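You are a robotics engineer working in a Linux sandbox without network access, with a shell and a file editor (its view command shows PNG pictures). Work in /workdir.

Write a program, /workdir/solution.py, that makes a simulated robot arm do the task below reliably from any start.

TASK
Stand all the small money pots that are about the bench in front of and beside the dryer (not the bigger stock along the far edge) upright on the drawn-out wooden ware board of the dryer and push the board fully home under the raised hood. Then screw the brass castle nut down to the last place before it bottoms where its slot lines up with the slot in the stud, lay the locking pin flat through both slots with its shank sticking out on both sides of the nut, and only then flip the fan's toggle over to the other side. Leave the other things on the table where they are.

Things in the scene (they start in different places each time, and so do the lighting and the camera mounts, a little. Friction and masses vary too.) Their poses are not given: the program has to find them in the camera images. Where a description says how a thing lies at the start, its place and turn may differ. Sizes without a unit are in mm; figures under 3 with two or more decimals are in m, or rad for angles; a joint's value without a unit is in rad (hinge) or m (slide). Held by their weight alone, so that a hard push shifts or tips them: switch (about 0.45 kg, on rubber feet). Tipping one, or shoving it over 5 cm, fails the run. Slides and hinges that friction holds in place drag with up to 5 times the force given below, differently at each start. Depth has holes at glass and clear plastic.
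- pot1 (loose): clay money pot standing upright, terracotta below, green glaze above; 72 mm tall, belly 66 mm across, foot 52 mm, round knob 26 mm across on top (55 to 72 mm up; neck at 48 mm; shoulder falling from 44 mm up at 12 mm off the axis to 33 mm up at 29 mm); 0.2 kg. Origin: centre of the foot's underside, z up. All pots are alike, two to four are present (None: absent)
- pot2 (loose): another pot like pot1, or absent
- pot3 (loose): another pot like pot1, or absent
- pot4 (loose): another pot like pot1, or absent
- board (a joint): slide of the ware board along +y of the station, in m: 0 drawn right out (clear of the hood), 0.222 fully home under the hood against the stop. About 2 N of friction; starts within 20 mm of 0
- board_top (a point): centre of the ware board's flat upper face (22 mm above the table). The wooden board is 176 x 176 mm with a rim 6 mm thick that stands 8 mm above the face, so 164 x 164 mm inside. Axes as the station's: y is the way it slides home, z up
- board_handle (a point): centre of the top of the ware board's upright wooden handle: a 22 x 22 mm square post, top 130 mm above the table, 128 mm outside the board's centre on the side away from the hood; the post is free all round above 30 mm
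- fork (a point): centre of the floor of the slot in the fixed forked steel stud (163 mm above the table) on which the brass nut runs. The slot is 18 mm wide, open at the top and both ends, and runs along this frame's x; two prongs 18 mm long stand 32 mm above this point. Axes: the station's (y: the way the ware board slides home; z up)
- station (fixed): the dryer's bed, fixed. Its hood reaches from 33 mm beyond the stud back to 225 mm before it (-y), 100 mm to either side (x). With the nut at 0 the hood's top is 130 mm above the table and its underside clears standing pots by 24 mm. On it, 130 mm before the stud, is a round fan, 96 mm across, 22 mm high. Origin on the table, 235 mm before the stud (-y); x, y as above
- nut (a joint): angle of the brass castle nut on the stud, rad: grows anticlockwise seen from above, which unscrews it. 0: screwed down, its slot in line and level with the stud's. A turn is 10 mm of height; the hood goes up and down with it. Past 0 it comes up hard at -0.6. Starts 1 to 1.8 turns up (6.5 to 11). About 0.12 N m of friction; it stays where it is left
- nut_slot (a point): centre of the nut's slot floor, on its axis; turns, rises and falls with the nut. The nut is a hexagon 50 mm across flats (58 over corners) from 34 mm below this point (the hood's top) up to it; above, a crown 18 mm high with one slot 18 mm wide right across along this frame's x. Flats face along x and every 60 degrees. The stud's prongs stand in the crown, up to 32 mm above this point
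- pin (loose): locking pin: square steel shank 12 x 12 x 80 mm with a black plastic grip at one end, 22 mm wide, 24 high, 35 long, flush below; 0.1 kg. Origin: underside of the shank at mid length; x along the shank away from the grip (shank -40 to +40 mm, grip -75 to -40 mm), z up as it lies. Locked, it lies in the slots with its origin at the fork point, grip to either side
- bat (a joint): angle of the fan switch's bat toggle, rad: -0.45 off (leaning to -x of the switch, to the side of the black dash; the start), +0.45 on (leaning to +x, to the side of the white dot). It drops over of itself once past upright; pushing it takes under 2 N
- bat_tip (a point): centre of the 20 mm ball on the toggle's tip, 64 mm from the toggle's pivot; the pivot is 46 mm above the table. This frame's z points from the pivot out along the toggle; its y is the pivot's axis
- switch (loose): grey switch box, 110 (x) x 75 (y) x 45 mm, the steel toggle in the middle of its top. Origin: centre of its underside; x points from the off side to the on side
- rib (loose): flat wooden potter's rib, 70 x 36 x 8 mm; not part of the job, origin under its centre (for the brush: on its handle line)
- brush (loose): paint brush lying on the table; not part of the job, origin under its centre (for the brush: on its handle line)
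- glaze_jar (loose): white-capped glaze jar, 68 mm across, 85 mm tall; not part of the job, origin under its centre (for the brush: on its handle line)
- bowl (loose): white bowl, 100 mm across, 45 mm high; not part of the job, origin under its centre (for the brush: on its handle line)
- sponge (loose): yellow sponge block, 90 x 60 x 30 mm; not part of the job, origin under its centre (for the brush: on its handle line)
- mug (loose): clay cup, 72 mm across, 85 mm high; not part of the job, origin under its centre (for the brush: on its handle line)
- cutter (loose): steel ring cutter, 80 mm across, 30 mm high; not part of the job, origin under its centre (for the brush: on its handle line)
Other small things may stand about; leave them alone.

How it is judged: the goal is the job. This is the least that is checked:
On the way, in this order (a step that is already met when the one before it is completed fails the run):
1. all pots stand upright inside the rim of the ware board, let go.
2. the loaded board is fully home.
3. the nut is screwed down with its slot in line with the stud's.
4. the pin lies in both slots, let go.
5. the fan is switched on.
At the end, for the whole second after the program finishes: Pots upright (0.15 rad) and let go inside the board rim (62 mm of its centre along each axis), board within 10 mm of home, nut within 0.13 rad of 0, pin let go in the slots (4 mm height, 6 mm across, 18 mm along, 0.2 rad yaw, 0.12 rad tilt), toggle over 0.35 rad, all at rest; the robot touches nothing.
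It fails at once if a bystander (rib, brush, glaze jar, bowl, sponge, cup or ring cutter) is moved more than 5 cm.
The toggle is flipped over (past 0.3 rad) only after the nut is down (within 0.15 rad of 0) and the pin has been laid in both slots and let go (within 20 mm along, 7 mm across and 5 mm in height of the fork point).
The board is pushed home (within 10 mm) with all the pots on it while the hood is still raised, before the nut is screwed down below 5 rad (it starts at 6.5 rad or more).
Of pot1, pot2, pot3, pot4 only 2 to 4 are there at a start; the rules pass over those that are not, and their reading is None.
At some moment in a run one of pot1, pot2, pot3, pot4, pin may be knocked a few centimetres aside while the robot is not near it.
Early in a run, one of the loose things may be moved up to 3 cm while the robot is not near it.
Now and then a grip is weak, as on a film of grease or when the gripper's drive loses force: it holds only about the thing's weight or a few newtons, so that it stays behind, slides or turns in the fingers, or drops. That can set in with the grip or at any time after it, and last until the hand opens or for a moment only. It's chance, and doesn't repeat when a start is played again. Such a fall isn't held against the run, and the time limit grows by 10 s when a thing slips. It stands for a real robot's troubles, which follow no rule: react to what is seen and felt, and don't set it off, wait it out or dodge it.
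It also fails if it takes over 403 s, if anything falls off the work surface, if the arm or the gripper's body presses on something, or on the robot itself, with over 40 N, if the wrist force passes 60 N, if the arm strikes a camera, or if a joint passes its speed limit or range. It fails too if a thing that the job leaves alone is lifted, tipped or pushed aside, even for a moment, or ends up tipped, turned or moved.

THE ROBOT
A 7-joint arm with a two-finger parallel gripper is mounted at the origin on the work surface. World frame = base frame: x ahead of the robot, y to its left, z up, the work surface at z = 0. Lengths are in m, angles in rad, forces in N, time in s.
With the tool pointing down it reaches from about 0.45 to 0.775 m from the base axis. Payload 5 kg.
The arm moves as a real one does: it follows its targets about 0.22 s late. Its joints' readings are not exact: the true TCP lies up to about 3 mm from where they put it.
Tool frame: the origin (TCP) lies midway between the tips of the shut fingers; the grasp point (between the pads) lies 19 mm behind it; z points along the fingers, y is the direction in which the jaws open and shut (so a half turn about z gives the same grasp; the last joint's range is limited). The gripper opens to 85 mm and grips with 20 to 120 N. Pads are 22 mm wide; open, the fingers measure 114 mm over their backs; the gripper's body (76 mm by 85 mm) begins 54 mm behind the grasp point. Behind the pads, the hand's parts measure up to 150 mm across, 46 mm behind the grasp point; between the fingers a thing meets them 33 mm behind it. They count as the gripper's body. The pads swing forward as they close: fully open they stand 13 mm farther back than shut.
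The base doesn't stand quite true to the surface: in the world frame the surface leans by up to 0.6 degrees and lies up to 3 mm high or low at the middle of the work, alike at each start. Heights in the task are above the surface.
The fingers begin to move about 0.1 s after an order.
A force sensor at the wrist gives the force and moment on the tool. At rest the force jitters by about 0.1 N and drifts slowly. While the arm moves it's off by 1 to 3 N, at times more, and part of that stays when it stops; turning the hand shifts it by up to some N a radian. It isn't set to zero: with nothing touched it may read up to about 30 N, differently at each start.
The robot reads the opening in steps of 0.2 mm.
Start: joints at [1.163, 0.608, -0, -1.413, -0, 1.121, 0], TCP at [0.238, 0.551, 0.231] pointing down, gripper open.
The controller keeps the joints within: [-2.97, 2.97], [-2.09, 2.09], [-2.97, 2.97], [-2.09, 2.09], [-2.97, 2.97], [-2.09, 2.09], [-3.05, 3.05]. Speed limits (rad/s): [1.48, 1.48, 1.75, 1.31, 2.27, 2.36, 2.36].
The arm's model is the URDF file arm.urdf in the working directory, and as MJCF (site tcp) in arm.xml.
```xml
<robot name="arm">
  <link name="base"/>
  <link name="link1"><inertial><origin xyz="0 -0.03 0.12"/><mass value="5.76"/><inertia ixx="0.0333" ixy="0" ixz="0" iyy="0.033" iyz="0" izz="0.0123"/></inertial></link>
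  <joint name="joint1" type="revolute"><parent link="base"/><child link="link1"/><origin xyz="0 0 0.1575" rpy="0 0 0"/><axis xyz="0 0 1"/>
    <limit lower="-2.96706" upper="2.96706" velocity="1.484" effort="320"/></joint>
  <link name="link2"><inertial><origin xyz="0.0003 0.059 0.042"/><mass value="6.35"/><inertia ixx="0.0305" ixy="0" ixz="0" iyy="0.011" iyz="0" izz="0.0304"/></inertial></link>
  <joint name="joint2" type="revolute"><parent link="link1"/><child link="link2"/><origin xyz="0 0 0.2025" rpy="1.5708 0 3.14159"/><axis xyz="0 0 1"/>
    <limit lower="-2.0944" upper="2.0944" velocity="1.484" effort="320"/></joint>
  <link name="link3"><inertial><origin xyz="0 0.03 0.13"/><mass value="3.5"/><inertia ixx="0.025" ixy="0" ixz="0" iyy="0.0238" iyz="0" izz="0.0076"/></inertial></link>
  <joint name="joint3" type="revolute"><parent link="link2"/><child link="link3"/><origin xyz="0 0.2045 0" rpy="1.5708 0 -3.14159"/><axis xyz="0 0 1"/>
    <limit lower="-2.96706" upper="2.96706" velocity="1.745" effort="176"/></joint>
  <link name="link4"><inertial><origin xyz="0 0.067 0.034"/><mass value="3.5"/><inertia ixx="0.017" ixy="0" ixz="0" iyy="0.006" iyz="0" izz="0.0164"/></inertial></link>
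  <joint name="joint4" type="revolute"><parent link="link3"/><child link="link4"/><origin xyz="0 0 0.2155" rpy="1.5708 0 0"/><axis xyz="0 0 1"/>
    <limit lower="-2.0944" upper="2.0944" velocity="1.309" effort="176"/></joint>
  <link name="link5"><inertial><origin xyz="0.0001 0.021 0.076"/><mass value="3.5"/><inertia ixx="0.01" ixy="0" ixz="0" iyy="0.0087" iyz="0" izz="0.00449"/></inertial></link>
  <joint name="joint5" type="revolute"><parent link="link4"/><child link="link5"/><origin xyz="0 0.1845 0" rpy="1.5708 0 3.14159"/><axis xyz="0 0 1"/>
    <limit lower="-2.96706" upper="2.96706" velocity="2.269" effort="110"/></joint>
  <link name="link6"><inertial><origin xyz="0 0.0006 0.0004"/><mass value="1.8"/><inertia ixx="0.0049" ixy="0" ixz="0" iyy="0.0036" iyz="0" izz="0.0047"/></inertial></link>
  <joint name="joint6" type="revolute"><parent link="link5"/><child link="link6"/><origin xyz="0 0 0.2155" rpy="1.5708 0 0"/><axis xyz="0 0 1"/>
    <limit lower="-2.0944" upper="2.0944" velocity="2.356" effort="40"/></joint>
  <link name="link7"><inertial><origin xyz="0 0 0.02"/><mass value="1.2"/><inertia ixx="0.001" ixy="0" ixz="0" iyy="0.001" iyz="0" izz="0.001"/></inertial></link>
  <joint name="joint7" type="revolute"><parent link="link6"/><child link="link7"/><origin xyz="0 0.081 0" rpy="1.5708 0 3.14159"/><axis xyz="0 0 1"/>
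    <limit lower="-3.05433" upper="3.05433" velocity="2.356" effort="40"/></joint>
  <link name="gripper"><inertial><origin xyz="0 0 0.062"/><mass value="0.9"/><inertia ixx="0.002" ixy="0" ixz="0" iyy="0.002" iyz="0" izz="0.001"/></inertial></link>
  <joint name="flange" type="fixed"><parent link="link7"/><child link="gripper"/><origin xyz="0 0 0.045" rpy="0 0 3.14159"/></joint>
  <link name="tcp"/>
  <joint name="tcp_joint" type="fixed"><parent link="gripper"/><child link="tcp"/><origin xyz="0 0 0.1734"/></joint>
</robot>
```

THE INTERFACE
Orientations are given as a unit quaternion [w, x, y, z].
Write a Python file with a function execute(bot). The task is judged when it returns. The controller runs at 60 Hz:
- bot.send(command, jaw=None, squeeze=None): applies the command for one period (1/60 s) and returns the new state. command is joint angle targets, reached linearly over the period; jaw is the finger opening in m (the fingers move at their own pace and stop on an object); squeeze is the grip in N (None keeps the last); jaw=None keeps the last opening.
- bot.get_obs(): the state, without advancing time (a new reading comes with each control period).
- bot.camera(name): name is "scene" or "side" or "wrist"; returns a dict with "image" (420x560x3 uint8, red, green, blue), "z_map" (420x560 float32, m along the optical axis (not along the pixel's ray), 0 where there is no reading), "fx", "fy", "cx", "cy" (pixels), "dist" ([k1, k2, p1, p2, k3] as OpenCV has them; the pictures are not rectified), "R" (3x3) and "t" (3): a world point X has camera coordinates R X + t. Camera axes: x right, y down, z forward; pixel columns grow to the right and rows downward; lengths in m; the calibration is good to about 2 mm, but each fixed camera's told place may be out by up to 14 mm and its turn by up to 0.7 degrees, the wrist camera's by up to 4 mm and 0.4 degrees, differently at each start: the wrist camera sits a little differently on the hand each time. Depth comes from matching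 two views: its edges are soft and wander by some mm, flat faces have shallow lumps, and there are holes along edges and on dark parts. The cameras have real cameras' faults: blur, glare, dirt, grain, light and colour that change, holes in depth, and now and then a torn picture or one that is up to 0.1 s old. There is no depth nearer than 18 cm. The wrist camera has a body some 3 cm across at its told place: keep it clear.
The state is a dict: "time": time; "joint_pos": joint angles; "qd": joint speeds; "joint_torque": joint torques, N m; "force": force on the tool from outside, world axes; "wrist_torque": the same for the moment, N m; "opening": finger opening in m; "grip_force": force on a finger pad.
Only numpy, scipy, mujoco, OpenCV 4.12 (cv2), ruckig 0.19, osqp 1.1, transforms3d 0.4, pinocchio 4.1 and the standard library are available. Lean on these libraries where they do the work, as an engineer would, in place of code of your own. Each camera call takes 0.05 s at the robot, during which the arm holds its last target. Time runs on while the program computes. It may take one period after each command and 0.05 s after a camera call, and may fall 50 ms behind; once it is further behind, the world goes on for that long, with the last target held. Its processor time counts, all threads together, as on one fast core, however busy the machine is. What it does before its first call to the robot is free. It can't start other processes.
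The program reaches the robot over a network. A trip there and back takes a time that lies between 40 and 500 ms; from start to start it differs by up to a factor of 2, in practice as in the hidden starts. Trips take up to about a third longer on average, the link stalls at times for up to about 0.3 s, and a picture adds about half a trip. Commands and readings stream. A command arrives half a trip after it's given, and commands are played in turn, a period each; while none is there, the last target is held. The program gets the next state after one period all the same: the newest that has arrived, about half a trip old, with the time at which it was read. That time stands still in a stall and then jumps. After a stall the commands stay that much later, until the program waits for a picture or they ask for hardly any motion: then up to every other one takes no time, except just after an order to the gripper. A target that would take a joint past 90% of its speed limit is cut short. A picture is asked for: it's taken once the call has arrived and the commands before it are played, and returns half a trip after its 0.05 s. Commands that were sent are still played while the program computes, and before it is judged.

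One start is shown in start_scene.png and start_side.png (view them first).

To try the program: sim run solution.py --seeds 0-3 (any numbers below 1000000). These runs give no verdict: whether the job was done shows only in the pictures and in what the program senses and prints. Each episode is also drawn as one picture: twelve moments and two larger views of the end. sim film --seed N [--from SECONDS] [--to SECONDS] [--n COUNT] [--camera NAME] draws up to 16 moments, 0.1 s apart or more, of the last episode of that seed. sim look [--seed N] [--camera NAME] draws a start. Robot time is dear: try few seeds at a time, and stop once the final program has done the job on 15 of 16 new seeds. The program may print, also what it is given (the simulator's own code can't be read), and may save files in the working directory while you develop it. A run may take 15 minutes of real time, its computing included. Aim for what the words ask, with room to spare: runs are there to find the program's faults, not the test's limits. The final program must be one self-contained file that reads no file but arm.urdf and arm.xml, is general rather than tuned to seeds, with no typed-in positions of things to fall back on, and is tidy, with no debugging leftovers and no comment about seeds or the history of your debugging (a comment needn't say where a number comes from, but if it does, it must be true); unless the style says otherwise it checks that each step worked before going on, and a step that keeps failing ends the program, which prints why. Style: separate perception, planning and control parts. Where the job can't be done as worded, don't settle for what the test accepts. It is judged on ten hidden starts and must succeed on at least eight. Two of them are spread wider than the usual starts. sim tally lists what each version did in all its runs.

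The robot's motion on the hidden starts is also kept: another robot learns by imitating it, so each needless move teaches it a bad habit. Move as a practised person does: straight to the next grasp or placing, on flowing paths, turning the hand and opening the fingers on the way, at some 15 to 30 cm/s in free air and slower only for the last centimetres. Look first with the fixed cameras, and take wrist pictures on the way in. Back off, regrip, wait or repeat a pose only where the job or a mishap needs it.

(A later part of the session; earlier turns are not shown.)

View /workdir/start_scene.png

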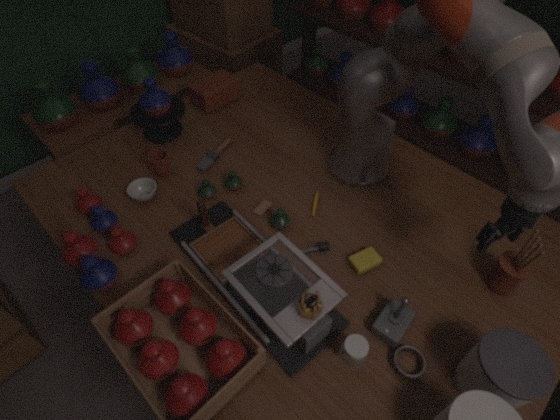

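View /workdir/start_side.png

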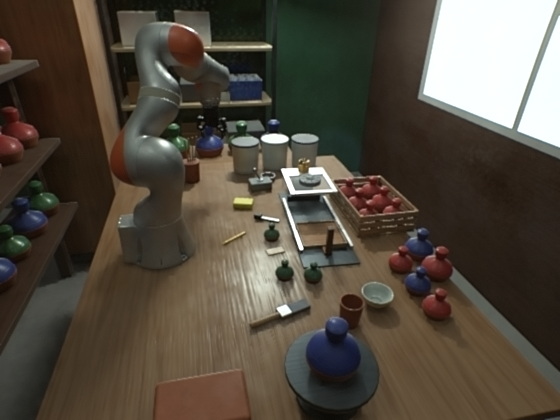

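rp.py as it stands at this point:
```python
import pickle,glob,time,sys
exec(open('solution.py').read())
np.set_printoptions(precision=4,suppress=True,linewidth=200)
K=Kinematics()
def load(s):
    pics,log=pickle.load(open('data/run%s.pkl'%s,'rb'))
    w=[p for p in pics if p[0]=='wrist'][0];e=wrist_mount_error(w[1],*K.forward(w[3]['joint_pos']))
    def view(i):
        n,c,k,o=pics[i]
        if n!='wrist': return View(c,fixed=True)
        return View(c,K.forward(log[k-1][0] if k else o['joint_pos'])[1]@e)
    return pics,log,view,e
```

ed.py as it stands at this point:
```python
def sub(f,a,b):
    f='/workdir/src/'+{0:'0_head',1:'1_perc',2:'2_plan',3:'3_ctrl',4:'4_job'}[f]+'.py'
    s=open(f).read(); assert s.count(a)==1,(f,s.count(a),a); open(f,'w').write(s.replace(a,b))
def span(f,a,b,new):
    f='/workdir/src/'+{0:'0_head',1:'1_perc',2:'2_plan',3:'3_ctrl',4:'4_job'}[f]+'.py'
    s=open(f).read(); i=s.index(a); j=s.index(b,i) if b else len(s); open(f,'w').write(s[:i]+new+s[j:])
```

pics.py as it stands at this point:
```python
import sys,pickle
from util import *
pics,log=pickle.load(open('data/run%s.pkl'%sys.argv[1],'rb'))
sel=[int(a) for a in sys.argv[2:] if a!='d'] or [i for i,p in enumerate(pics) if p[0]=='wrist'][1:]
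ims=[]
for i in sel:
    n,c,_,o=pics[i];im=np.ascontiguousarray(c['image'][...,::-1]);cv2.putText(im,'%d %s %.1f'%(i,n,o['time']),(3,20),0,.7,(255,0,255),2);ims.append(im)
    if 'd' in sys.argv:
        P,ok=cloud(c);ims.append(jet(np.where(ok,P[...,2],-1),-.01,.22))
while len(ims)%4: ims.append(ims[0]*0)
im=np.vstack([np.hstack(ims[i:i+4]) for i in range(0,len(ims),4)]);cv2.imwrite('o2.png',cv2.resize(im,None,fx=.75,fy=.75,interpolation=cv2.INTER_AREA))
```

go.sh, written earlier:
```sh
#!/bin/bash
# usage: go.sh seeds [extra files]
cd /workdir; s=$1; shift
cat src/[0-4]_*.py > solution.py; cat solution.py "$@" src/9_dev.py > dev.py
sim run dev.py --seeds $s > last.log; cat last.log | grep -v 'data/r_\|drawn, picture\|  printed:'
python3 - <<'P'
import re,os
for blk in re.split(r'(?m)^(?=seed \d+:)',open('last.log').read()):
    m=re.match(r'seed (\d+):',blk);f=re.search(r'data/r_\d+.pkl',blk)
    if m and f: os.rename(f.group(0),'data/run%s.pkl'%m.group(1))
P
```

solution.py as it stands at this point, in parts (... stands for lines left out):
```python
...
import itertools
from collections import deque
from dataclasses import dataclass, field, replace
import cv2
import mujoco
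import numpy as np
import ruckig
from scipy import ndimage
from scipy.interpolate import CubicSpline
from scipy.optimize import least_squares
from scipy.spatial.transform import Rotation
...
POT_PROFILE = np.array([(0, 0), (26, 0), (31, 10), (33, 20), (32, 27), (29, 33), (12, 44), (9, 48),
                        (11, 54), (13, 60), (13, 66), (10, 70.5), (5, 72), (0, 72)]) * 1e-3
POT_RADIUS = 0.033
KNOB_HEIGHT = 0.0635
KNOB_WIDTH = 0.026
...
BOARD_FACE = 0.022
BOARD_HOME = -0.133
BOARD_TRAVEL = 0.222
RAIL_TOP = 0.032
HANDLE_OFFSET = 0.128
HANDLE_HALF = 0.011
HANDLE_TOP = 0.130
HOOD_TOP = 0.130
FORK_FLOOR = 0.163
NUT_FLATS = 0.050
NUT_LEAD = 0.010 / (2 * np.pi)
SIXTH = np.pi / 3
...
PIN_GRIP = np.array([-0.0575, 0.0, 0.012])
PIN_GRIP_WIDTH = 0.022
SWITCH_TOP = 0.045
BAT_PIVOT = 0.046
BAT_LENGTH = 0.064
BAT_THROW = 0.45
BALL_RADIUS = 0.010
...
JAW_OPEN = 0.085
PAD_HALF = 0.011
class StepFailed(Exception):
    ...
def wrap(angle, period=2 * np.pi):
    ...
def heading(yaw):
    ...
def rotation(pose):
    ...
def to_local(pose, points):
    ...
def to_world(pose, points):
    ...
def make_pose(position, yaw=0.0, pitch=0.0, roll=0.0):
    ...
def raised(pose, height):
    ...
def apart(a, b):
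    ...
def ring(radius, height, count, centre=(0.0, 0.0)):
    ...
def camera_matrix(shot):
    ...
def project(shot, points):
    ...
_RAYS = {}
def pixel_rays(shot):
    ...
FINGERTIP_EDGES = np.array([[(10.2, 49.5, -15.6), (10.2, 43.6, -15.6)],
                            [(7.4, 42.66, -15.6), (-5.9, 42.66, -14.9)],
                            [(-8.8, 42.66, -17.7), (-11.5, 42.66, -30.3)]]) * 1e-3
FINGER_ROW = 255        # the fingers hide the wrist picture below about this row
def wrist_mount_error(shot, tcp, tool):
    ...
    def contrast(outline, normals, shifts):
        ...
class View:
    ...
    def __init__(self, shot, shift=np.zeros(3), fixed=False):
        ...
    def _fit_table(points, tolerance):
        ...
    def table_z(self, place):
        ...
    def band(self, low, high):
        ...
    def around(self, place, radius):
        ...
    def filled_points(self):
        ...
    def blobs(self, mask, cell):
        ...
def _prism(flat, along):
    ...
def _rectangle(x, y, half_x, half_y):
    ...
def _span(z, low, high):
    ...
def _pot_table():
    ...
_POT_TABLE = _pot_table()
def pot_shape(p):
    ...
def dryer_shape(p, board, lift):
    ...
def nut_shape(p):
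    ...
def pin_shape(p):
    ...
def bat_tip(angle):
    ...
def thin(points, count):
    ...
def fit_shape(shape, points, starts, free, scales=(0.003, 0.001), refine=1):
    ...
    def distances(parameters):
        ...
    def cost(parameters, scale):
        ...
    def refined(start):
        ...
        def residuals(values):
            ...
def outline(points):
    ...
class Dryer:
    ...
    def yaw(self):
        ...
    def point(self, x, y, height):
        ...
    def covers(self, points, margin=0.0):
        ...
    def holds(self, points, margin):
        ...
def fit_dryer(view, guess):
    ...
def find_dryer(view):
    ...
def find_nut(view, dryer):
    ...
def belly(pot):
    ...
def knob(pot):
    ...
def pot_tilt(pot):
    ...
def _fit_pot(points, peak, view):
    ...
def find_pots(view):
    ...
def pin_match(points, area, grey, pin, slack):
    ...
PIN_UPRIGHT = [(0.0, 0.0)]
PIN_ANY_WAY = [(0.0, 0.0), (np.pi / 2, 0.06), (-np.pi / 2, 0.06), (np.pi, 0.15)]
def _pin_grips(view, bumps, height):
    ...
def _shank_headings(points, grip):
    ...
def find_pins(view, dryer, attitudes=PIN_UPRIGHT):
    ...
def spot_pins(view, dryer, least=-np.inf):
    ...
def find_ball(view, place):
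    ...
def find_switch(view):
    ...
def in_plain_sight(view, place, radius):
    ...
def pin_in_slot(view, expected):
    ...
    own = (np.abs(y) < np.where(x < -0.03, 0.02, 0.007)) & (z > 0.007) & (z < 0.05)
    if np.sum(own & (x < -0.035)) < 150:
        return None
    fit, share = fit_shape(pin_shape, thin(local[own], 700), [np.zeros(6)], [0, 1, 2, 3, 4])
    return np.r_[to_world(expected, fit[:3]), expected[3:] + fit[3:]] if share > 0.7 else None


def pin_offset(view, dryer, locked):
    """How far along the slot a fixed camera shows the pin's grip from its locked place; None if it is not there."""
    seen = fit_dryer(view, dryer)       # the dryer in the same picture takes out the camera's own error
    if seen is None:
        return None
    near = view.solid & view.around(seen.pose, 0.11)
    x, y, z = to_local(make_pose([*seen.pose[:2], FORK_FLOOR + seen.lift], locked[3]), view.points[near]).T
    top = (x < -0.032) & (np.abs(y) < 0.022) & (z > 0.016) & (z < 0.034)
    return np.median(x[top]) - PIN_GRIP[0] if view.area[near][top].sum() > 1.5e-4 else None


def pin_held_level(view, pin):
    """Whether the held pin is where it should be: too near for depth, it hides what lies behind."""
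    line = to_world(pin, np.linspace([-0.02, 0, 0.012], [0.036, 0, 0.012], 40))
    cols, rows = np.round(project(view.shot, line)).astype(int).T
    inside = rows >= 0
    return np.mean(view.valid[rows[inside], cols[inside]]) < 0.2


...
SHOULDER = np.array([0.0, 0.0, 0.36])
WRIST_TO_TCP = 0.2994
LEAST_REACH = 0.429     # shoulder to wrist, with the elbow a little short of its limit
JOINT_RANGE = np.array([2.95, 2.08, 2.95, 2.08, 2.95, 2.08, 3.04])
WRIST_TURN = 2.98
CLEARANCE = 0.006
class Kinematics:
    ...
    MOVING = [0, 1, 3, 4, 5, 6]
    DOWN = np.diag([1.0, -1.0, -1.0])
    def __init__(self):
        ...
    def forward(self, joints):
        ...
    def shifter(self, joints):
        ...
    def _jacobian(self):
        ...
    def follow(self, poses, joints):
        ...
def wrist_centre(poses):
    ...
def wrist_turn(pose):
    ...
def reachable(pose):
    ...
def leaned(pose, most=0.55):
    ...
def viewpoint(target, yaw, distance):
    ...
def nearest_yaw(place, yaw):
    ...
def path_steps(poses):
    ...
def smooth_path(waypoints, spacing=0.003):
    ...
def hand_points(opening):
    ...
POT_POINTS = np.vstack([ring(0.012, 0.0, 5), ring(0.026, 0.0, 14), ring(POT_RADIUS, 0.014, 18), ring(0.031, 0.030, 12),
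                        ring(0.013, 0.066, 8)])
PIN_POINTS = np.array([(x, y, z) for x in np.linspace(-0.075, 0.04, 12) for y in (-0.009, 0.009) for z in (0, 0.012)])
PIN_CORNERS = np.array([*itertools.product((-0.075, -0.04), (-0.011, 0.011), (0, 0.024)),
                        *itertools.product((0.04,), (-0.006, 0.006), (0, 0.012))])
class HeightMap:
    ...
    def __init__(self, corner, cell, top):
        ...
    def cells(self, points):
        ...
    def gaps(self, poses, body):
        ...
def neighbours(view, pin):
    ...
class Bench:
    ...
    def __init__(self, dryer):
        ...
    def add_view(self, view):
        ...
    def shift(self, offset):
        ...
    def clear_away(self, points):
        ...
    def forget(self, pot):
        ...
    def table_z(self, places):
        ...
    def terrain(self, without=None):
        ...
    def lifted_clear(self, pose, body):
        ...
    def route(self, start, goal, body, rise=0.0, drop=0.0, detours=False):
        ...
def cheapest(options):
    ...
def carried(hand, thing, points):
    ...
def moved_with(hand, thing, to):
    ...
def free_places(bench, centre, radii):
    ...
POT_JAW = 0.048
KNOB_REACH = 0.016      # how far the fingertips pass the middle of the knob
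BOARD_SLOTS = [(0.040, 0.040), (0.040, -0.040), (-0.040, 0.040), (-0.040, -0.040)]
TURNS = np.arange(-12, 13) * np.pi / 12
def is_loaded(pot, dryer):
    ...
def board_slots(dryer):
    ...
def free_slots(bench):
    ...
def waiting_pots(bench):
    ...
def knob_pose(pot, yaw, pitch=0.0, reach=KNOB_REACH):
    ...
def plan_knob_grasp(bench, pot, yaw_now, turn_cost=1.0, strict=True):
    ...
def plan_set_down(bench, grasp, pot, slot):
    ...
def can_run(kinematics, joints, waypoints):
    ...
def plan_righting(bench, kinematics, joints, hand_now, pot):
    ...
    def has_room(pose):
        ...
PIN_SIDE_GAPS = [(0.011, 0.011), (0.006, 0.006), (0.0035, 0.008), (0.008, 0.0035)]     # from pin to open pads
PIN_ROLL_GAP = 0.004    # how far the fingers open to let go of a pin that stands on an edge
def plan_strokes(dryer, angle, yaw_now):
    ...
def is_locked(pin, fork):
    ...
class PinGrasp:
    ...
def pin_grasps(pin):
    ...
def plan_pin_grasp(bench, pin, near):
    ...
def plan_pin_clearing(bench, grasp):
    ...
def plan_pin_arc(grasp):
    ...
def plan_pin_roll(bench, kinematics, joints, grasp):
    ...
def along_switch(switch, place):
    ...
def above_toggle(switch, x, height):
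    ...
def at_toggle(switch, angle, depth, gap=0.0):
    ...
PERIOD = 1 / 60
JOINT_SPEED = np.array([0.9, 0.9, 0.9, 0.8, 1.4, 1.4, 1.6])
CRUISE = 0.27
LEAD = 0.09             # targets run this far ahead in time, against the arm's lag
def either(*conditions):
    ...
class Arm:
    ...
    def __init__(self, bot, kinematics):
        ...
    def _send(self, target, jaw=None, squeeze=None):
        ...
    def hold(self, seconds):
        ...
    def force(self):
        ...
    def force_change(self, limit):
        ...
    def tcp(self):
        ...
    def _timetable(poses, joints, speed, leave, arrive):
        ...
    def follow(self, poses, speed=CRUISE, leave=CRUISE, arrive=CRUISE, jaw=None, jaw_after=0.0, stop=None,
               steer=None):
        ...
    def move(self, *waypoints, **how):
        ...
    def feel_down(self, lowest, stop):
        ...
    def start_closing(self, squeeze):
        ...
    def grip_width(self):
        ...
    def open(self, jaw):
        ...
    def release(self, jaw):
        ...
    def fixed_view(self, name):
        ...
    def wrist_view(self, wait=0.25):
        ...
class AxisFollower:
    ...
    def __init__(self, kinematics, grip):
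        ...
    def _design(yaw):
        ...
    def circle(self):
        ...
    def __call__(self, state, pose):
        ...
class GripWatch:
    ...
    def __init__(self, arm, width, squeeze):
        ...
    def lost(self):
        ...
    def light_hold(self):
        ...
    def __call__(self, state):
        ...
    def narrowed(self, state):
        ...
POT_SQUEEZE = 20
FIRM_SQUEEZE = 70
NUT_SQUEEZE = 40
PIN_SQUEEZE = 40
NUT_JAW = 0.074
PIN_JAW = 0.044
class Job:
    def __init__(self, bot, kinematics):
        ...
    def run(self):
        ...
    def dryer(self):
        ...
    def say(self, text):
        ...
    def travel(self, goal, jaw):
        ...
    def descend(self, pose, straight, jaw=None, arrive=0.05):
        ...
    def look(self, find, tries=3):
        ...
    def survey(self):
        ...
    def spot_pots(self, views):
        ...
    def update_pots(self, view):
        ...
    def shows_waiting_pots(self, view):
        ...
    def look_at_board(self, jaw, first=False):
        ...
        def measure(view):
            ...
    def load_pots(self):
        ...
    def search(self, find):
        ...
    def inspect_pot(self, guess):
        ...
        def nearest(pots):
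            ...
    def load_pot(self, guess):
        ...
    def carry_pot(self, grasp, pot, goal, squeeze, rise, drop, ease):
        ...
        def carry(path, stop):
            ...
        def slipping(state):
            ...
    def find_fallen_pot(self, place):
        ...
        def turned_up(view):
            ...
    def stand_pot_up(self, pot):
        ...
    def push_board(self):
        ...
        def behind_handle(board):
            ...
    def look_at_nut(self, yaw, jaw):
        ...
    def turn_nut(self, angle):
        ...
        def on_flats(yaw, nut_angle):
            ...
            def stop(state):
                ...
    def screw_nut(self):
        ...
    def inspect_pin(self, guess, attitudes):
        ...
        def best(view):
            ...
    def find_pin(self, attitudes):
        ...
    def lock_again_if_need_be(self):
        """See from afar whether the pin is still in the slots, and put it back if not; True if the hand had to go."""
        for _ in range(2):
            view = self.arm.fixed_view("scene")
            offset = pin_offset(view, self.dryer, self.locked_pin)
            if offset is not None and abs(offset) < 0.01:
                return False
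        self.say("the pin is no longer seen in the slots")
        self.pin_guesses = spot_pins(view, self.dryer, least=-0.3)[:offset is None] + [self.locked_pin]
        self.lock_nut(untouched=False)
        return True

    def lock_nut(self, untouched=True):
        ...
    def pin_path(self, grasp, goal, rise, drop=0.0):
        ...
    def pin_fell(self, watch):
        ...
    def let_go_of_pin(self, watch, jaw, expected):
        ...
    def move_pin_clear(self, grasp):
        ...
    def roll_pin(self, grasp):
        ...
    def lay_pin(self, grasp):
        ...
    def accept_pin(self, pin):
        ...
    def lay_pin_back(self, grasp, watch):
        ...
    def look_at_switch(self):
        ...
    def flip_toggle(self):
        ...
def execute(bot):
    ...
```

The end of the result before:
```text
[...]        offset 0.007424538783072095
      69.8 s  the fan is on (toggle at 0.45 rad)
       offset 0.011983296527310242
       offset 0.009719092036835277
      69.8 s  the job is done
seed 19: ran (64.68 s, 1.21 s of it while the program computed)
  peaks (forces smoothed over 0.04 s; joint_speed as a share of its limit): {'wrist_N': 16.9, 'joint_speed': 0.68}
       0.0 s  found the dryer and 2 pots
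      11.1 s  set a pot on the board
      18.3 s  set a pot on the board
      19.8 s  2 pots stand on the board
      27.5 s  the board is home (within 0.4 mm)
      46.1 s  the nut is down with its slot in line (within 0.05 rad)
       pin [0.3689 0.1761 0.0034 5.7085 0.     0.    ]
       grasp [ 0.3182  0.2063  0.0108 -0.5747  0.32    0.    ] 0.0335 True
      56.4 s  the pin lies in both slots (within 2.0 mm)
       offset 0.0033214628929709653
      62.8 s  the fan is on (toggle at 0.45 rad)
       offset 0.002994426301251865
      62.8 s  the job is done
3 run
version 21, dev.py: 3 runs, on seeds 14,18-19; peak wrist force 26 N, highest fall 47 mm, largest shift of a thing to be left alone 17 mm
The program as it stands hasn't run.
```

```bash
cd /workdir && cat > t4.py <<'E'
import rp
from rp import *
ims=[]
for s in (14,18,19):
    pics,log,view,e=load(s)
    d=fit_dryer(view(3),find_dryer(view(0)));d=replace(d,board=BOARD_HOME,lift=0)
    for i,p in enumerate(pics):
        if p[0]=='scene' and p[3]['time']>55:
            v=view(i);seen=fit_dryer(v,d);near=v.valid&v.around(seen.pose,0.11)&(v.height>0.14)
            P=to_local(make_pose([*seen.pose[:2],FORK_FLOOR+seen.lift],d.yaw),v.points[near])
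            print(s,i,seen.pose-d.pose,seen.lift,pin_offset(v,d,d.pose))
            im=np.zeros((300,900,3),np.uint8)
            for (x,y,z),so in zip(P,v.solid[near]):
                c=cv2.applyColorMap(np.uint8([[np.clip((z+.02)/.06*255,0,255)]]),cv2.COLORMAP_JET)[0,0].tolist()
                cv2.circle(im,(int(330+x*3000),int(150-y*3000)),3,c,-1 if so else 1)
            for x0,x1,h in((-.075,-.04,.011),(-.04,.04,.006)): cv2.rectangle(im,(int(330+x0*3000),int(150-h*3000)),(int(330+x1*3000),int(150+h*3000)),(255,255,255))
            u,w=project(v.shot,[seen.point(0,0,.17)])[0].astype(int)
            im[:,600:]=cv2.resize(p[1]['image'][w-37:w+38,u-37:u+38,::-1],(300,300))
            ims.append(im)
while len(ims)%2: ims.append(ims[0]*0)
cv2.imwrite('o.png',np.vstack([np.hstack(ims[i:i+2]) for i in range(0,len(ims),2)]))
E
python3 t4.py
```

View /workdir/o.png

```text
14 15 [-0.0006 -0.0088 -0.0031  0.0029  0.      0.    ] 0.00011231085349453339 None
14 16 [ 0.0013 -0.0097 -0.0031 -0.002   0.      0.    ] 7.439292154534478e-05 None
14 22 [ 0.0012 -0.0098 -0.0031 -0.0066  0.      0.    ] 0.0006716902332757058 0.0014794149649004287
18 16 [ 0.0017 -0.0072 -0.0024 -0.0084  0.      0.    ] -0.0001015598557038141 0.007423658501828058
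18 18 [ 0.0022 -0.0085 -0.0024 -0.0052  0.      0.    ] 7.937635926638828e-05 0.011966789483299357
18 19 [ 0.0015 -0.0066 -0.0024 -0.0053  0.      0.    ] 9.052019793417916e-06 0.009592263162620226
19 15 [-0.0012 -0.0058 -0.0027  0.0073  0.      0.    ] 0.0008371435895070998 0.0027728657597015996
19 17 [-0.0002 -0.0056 -0.0027  0.0035  0.      0.    ] 0.0007218880664613605 0.0031016966766985662
```

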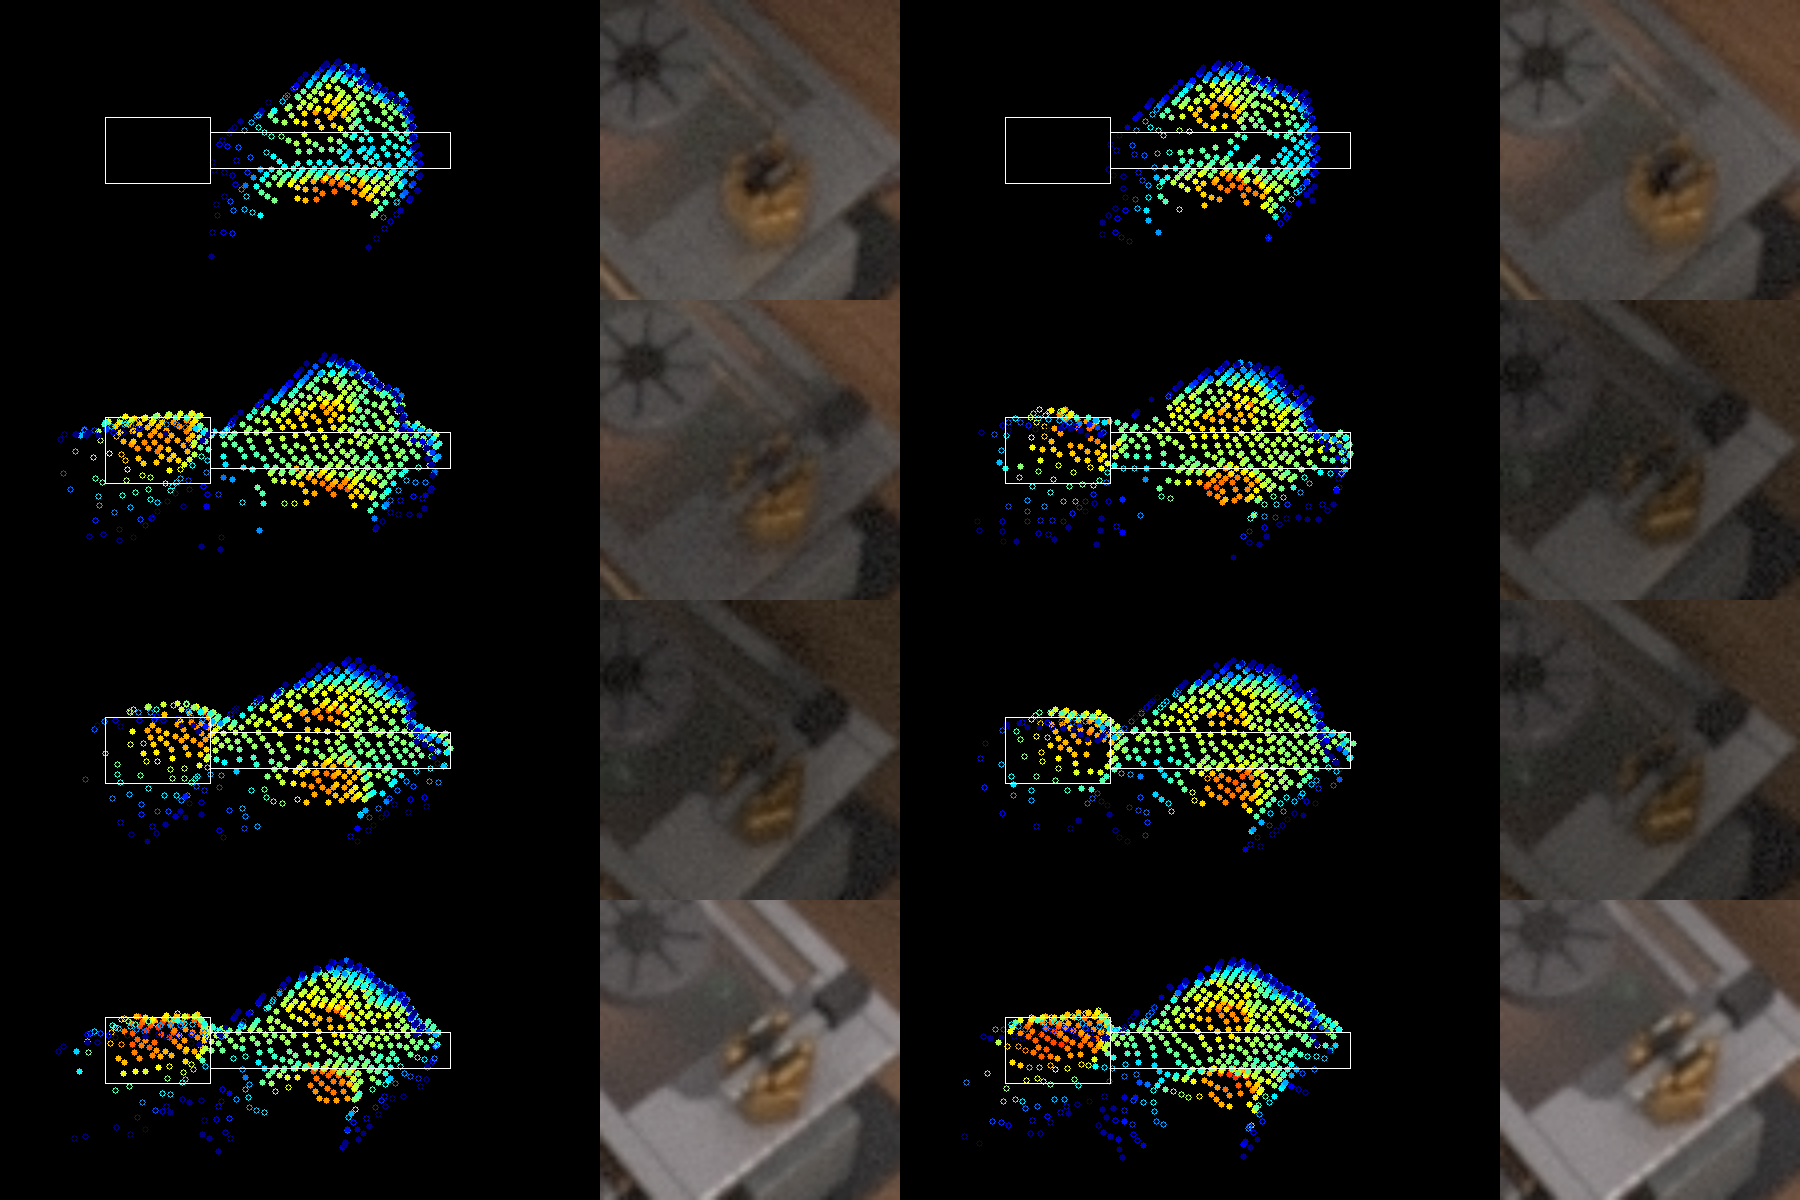

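```bash
cd /workdir && python3 - <<'E'
from ed import *
span(1,'def pin_offset','def pin_held_level','''def pin_looks_locked(view, dryer, locked):
    """Whether a fixed camera shows the pin's grip to one side of the nut and its tip sticking out of the other."""
    seen = fit_dryer(view, dryer)       # the dryer in the same picture takes out the camera's own error
    if seen is None:
        return False
    near = view.solid & view.around(seen.pose, 0.11)
    x, y, z = to_local(make_pose([*seen.pose[:2], FORK_FLOOR + seen.lift], locked[3]), view.points[near]).T
    grip = (x < -0.032) & (np.abs(y) < 0.022) & (z > 0.016) & (z < 0.034)
    shank = (x > 0) & (np.abs(y) < 0.012) & (z > -0.004) & (z < 0.016)
    if view.area[near][grip].sum() < 1e-4 or shank.sum() < 10:
        return False
    return bool(np.median(x[grip]) > PIN_GRIP[0] - 0.008 and 0.031 < np.sort(x[shank])[-3] < 0.047)


''')
sub(4,'''            offset = pin_offset(view, self.dryer, self.locked_pin)
            if offset is not None and abs(offset) < 0.01:
''','''            if pin_looks_locked(view, self.dryer, self.locked_pin):
''')
sub(4,'least=-0.3)[:offset is None] + [self','least=0.0)[:1] + [self')
E
cat src/[0-4]_*.py > solution.py
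cat > t5.py <<'E'
from rp import *
for s in map(int,sys.argv[1:]):
    pics,log,view,e=load(s)
    d=fit_dryer(view(3),find_dryer(view(0)));d=replace(d,board=BOARD_HOME,lift=0)
    for i,p in enumerate(pics):
        if p[0]=='scene' and i>12:
            v=view(i);seen=fit_dryer(v,d);near=v.solid&v.around(seen.pose,0.11)
            x,y,z=to_local(make_pose([*seen.pose[:2],FORK_FLOOR+seen.lift],d.yaw),v.points[near]).T
            grip = (x < -0.032) & (np.abs(y) < 0.022) & (z > 0.016) & (z < 0.034)
            shank = (x > 0) & (np.abs(y) < 0.012) & (z > -0.004) & (z < 0.016)
            print(s,i,pin_looks_locked(v,d,d.pose),'%.5f'%v.area[near][grip].sum(),np.sort(x[shank])[-5:],[(round(m-2*apart(q,d.pose),2),q[:2]) for m,q in find_pins(v,d)][:3])
E
python3 t5.py 14 18 19; cp $(ls -t pics/film_*_19.png | head -1) o2.png;  python3 pics.py 19 10 11 12 13; python3 pics.py 18 11 12 13 14; cp o2.png o.png; python3 pics.py 19 10 11 12 13;python3 -c "
import cv2,numpy as np;cv2.imwrite('o.png',np.vstack([cv2.imread('o.png'),cv2.imread('o2.png')]))"
```

View /workdir/o.png

```text
14 15 False 0.00000 [0.0271 0.0273 0.0276 0.0283 0.0286] [(np.float64(0.09), array([0.4685, 0.2135])), (np.float64(-1.54), array([ 0.4791, -0.6621])), (np.float64(-1.52), array([ 0.4783, -0.6397]))]
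14 16 False 0.00000 [0.0266 0.0268 0.0269 0.0271 0.0281] [(np.float64(0.38), array([0.4711, 0.2068]))]
14 22 True 0.00040 [0.0353 0.0355 0.0356 0.036  0.0365] [(np.float64(-0.09), array([0.5422, 0.4491])), (np.float64(-1.68), array([ 0.2603, -0.6674]))]
18 16 True 0.00025 [0.0388 0.0389 0.0397 0.0397 0.0401] [(np.float64(-1.72), array([ 0.3738, -0.6292]))]
18 18 True 0.00033 [0.0385 0.0388 0.0392 0.0392 0.0402] [(np.float64(-0.97), array([ 0.3899, -0.3643])), (np.float64(-1.49), array([ 0.4249, -0.6131]))]
18 19 True 0.00033 [0.0387 0.0391 0.0398 0.0401 0.0411] []
19 15 True 0.00043 [0.0352 0.0352 0.0356 0.0359 0.036 ] []
19 17 True 0.00044 [0.0345 0.0351 0.0351 0.0362 0.0364] [(np.float64(-1.49), array([ 0.4208, -0.626 ])), (np.float64(-1.75), array([ 0.4017, -0.6508])), (np.float64(-0.58), array([0.5316, 0.5206]))]
```

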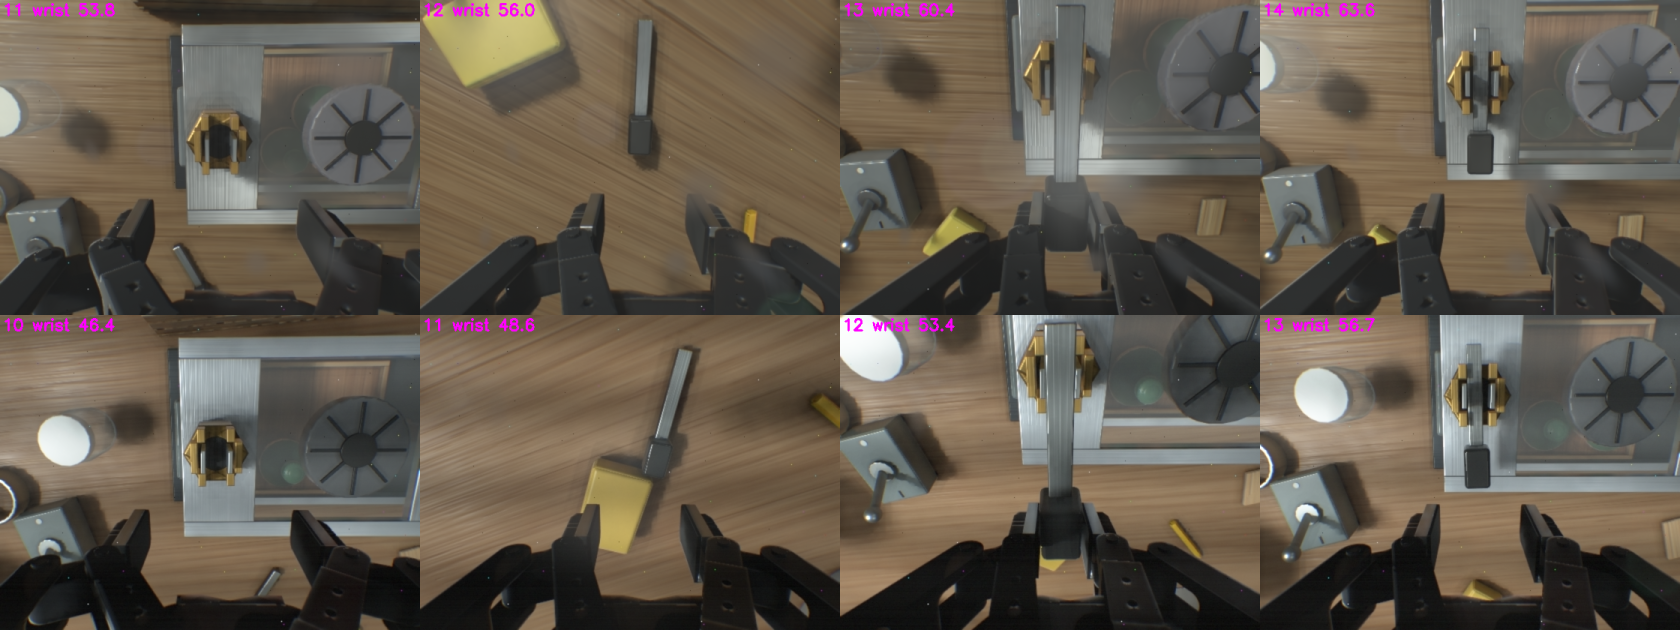

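```bash
cd /workdir && sim film --seed 19 --from 48.6 --to 52.4 --n 16 --camera wrist
cat > inj_knock.py <<'E'


_pp=plan_pin_grasp
def plan_pin_grasp(b,pin,n):
    print('   pin',pin); r=_pp(b,pin,n); print('   grasp',r.pose,r.jaw,r.on_grip); return r
_fl=Job.flip_toggle
def _flip(self):
    arm=self.arm
    for dx,dy,dz,yaw in [(-0.027,0,0.001,0),(-0.040,0,0.001,0),(0.012,0,0.001,0),(-0.01,-0.05,0.03,0.3)]:
        self.pin_guesses=[self.locked_pin]
        pin,view=self.find_pin(PIN_ANY_WAY); g=_pp(self.bench,pin,neighbours(view,pin))
        self.descend(g.pose,0.06,g.jaw,arrive=0.04); arm.start_closing(40); arm.grip_width()
        goal=g.pose.copy(); goal[:3]+=dx*heading(pin[3])+dy*heading(pin[3]+np.pi/2)+[0,0,dz]; goal[3]+=yaw
        if dy: arm.move(raised(g.pose,0.045),raised(goal,0.045-dz)); arm.move(raised(goal,-0.02),speed=0.1)
        else: arm.move(raised(g.pose,0.002),speed=0.05); arm.move(goal,speed=0.05)
        arm.release(PIN_JAW); self.say('test knock %s'%((dx,dy),)); self.rise=0.05
        self.look_at_switch(); print('   ',self.lock_again_if_need_be())
    self.look_at_switch(); _fl(self)
Job.flip_toggle=_flip
E
./go.sh 19 inj_knock.py
```

View /workdir/pics/part_15_19.png

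```text
picture: /workdir/pics/part_15_19.png
seed 19: ran (115.43 s, 3.09 s of it while the program computed)
  peaks (forces smoothed over 0.04 s; joint_speed as a share of its limit): {'wrist_N': 27.51, 'joint_speed': 0.68}
       0.0 s  found the dryer and 2 pots
      11.3 s  set a pot on the board
      18.4 s  set a pot on the board
      20.4 s  2 pots stand on the board
      28.0 s  the board is home (within 0.5 mm)
      46.6 s  the nut is down with its slot in line (within 0.02 rad)
       pin [0.3687 0.1757 0.0035 5.7025 0.     0.    ]
       grasp [ 0.3182  0.2062  0.0109 -0.5807  0.32    0.    ] 0.0335 True
      57.0 s  the pin lies in both slots (within 2.0 mm)
      65.4 s  test knock (-0.027, 0)
      67.3 s  the pin is no longer seen in the slots
       pin [ 0.4654  0.2493  0.0037  0.0895 -0.0017  0.    ]
       grasp [0.4081 0.2441 0.0076 0.0895 0.     0.    ] 0.044 True
      77.7 s  the pin lies in both slots (within 0.5 mm)
        True
      83.3 s  test knock (-0.04, 0)
      85.2 s  the pin is no longer seen in the slots
       pin [ 0.4704  0.2516  0.004   6.0384 -0.0027  0.    ]
       grasp [ 0.4145  0.2655  0.0078 -0.2448  0.      0.    ] 0.044 True
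      95.3 s  the pin lies in both slots (within 0.8 mm)
        True
     100.1 s  test knock (0.012, 0)
        False
     108.7 s  test knock (-0.01, -0.05)
     110.9 s  the pin is no longer seen in the slots
       pin [ 0.6348  0.2003  0.1333  0.1559 -0.0014  0.    ]
    Stopped: the pin lies where the fingers cannot get round it.
1 run
version 22, dev.py: 1 runs, on seeds 19; peak wrist force 28 N, highest fall 42 mm, largest shift of a thing to be left alone 17 mm
The program as it stands hasn't run.
```

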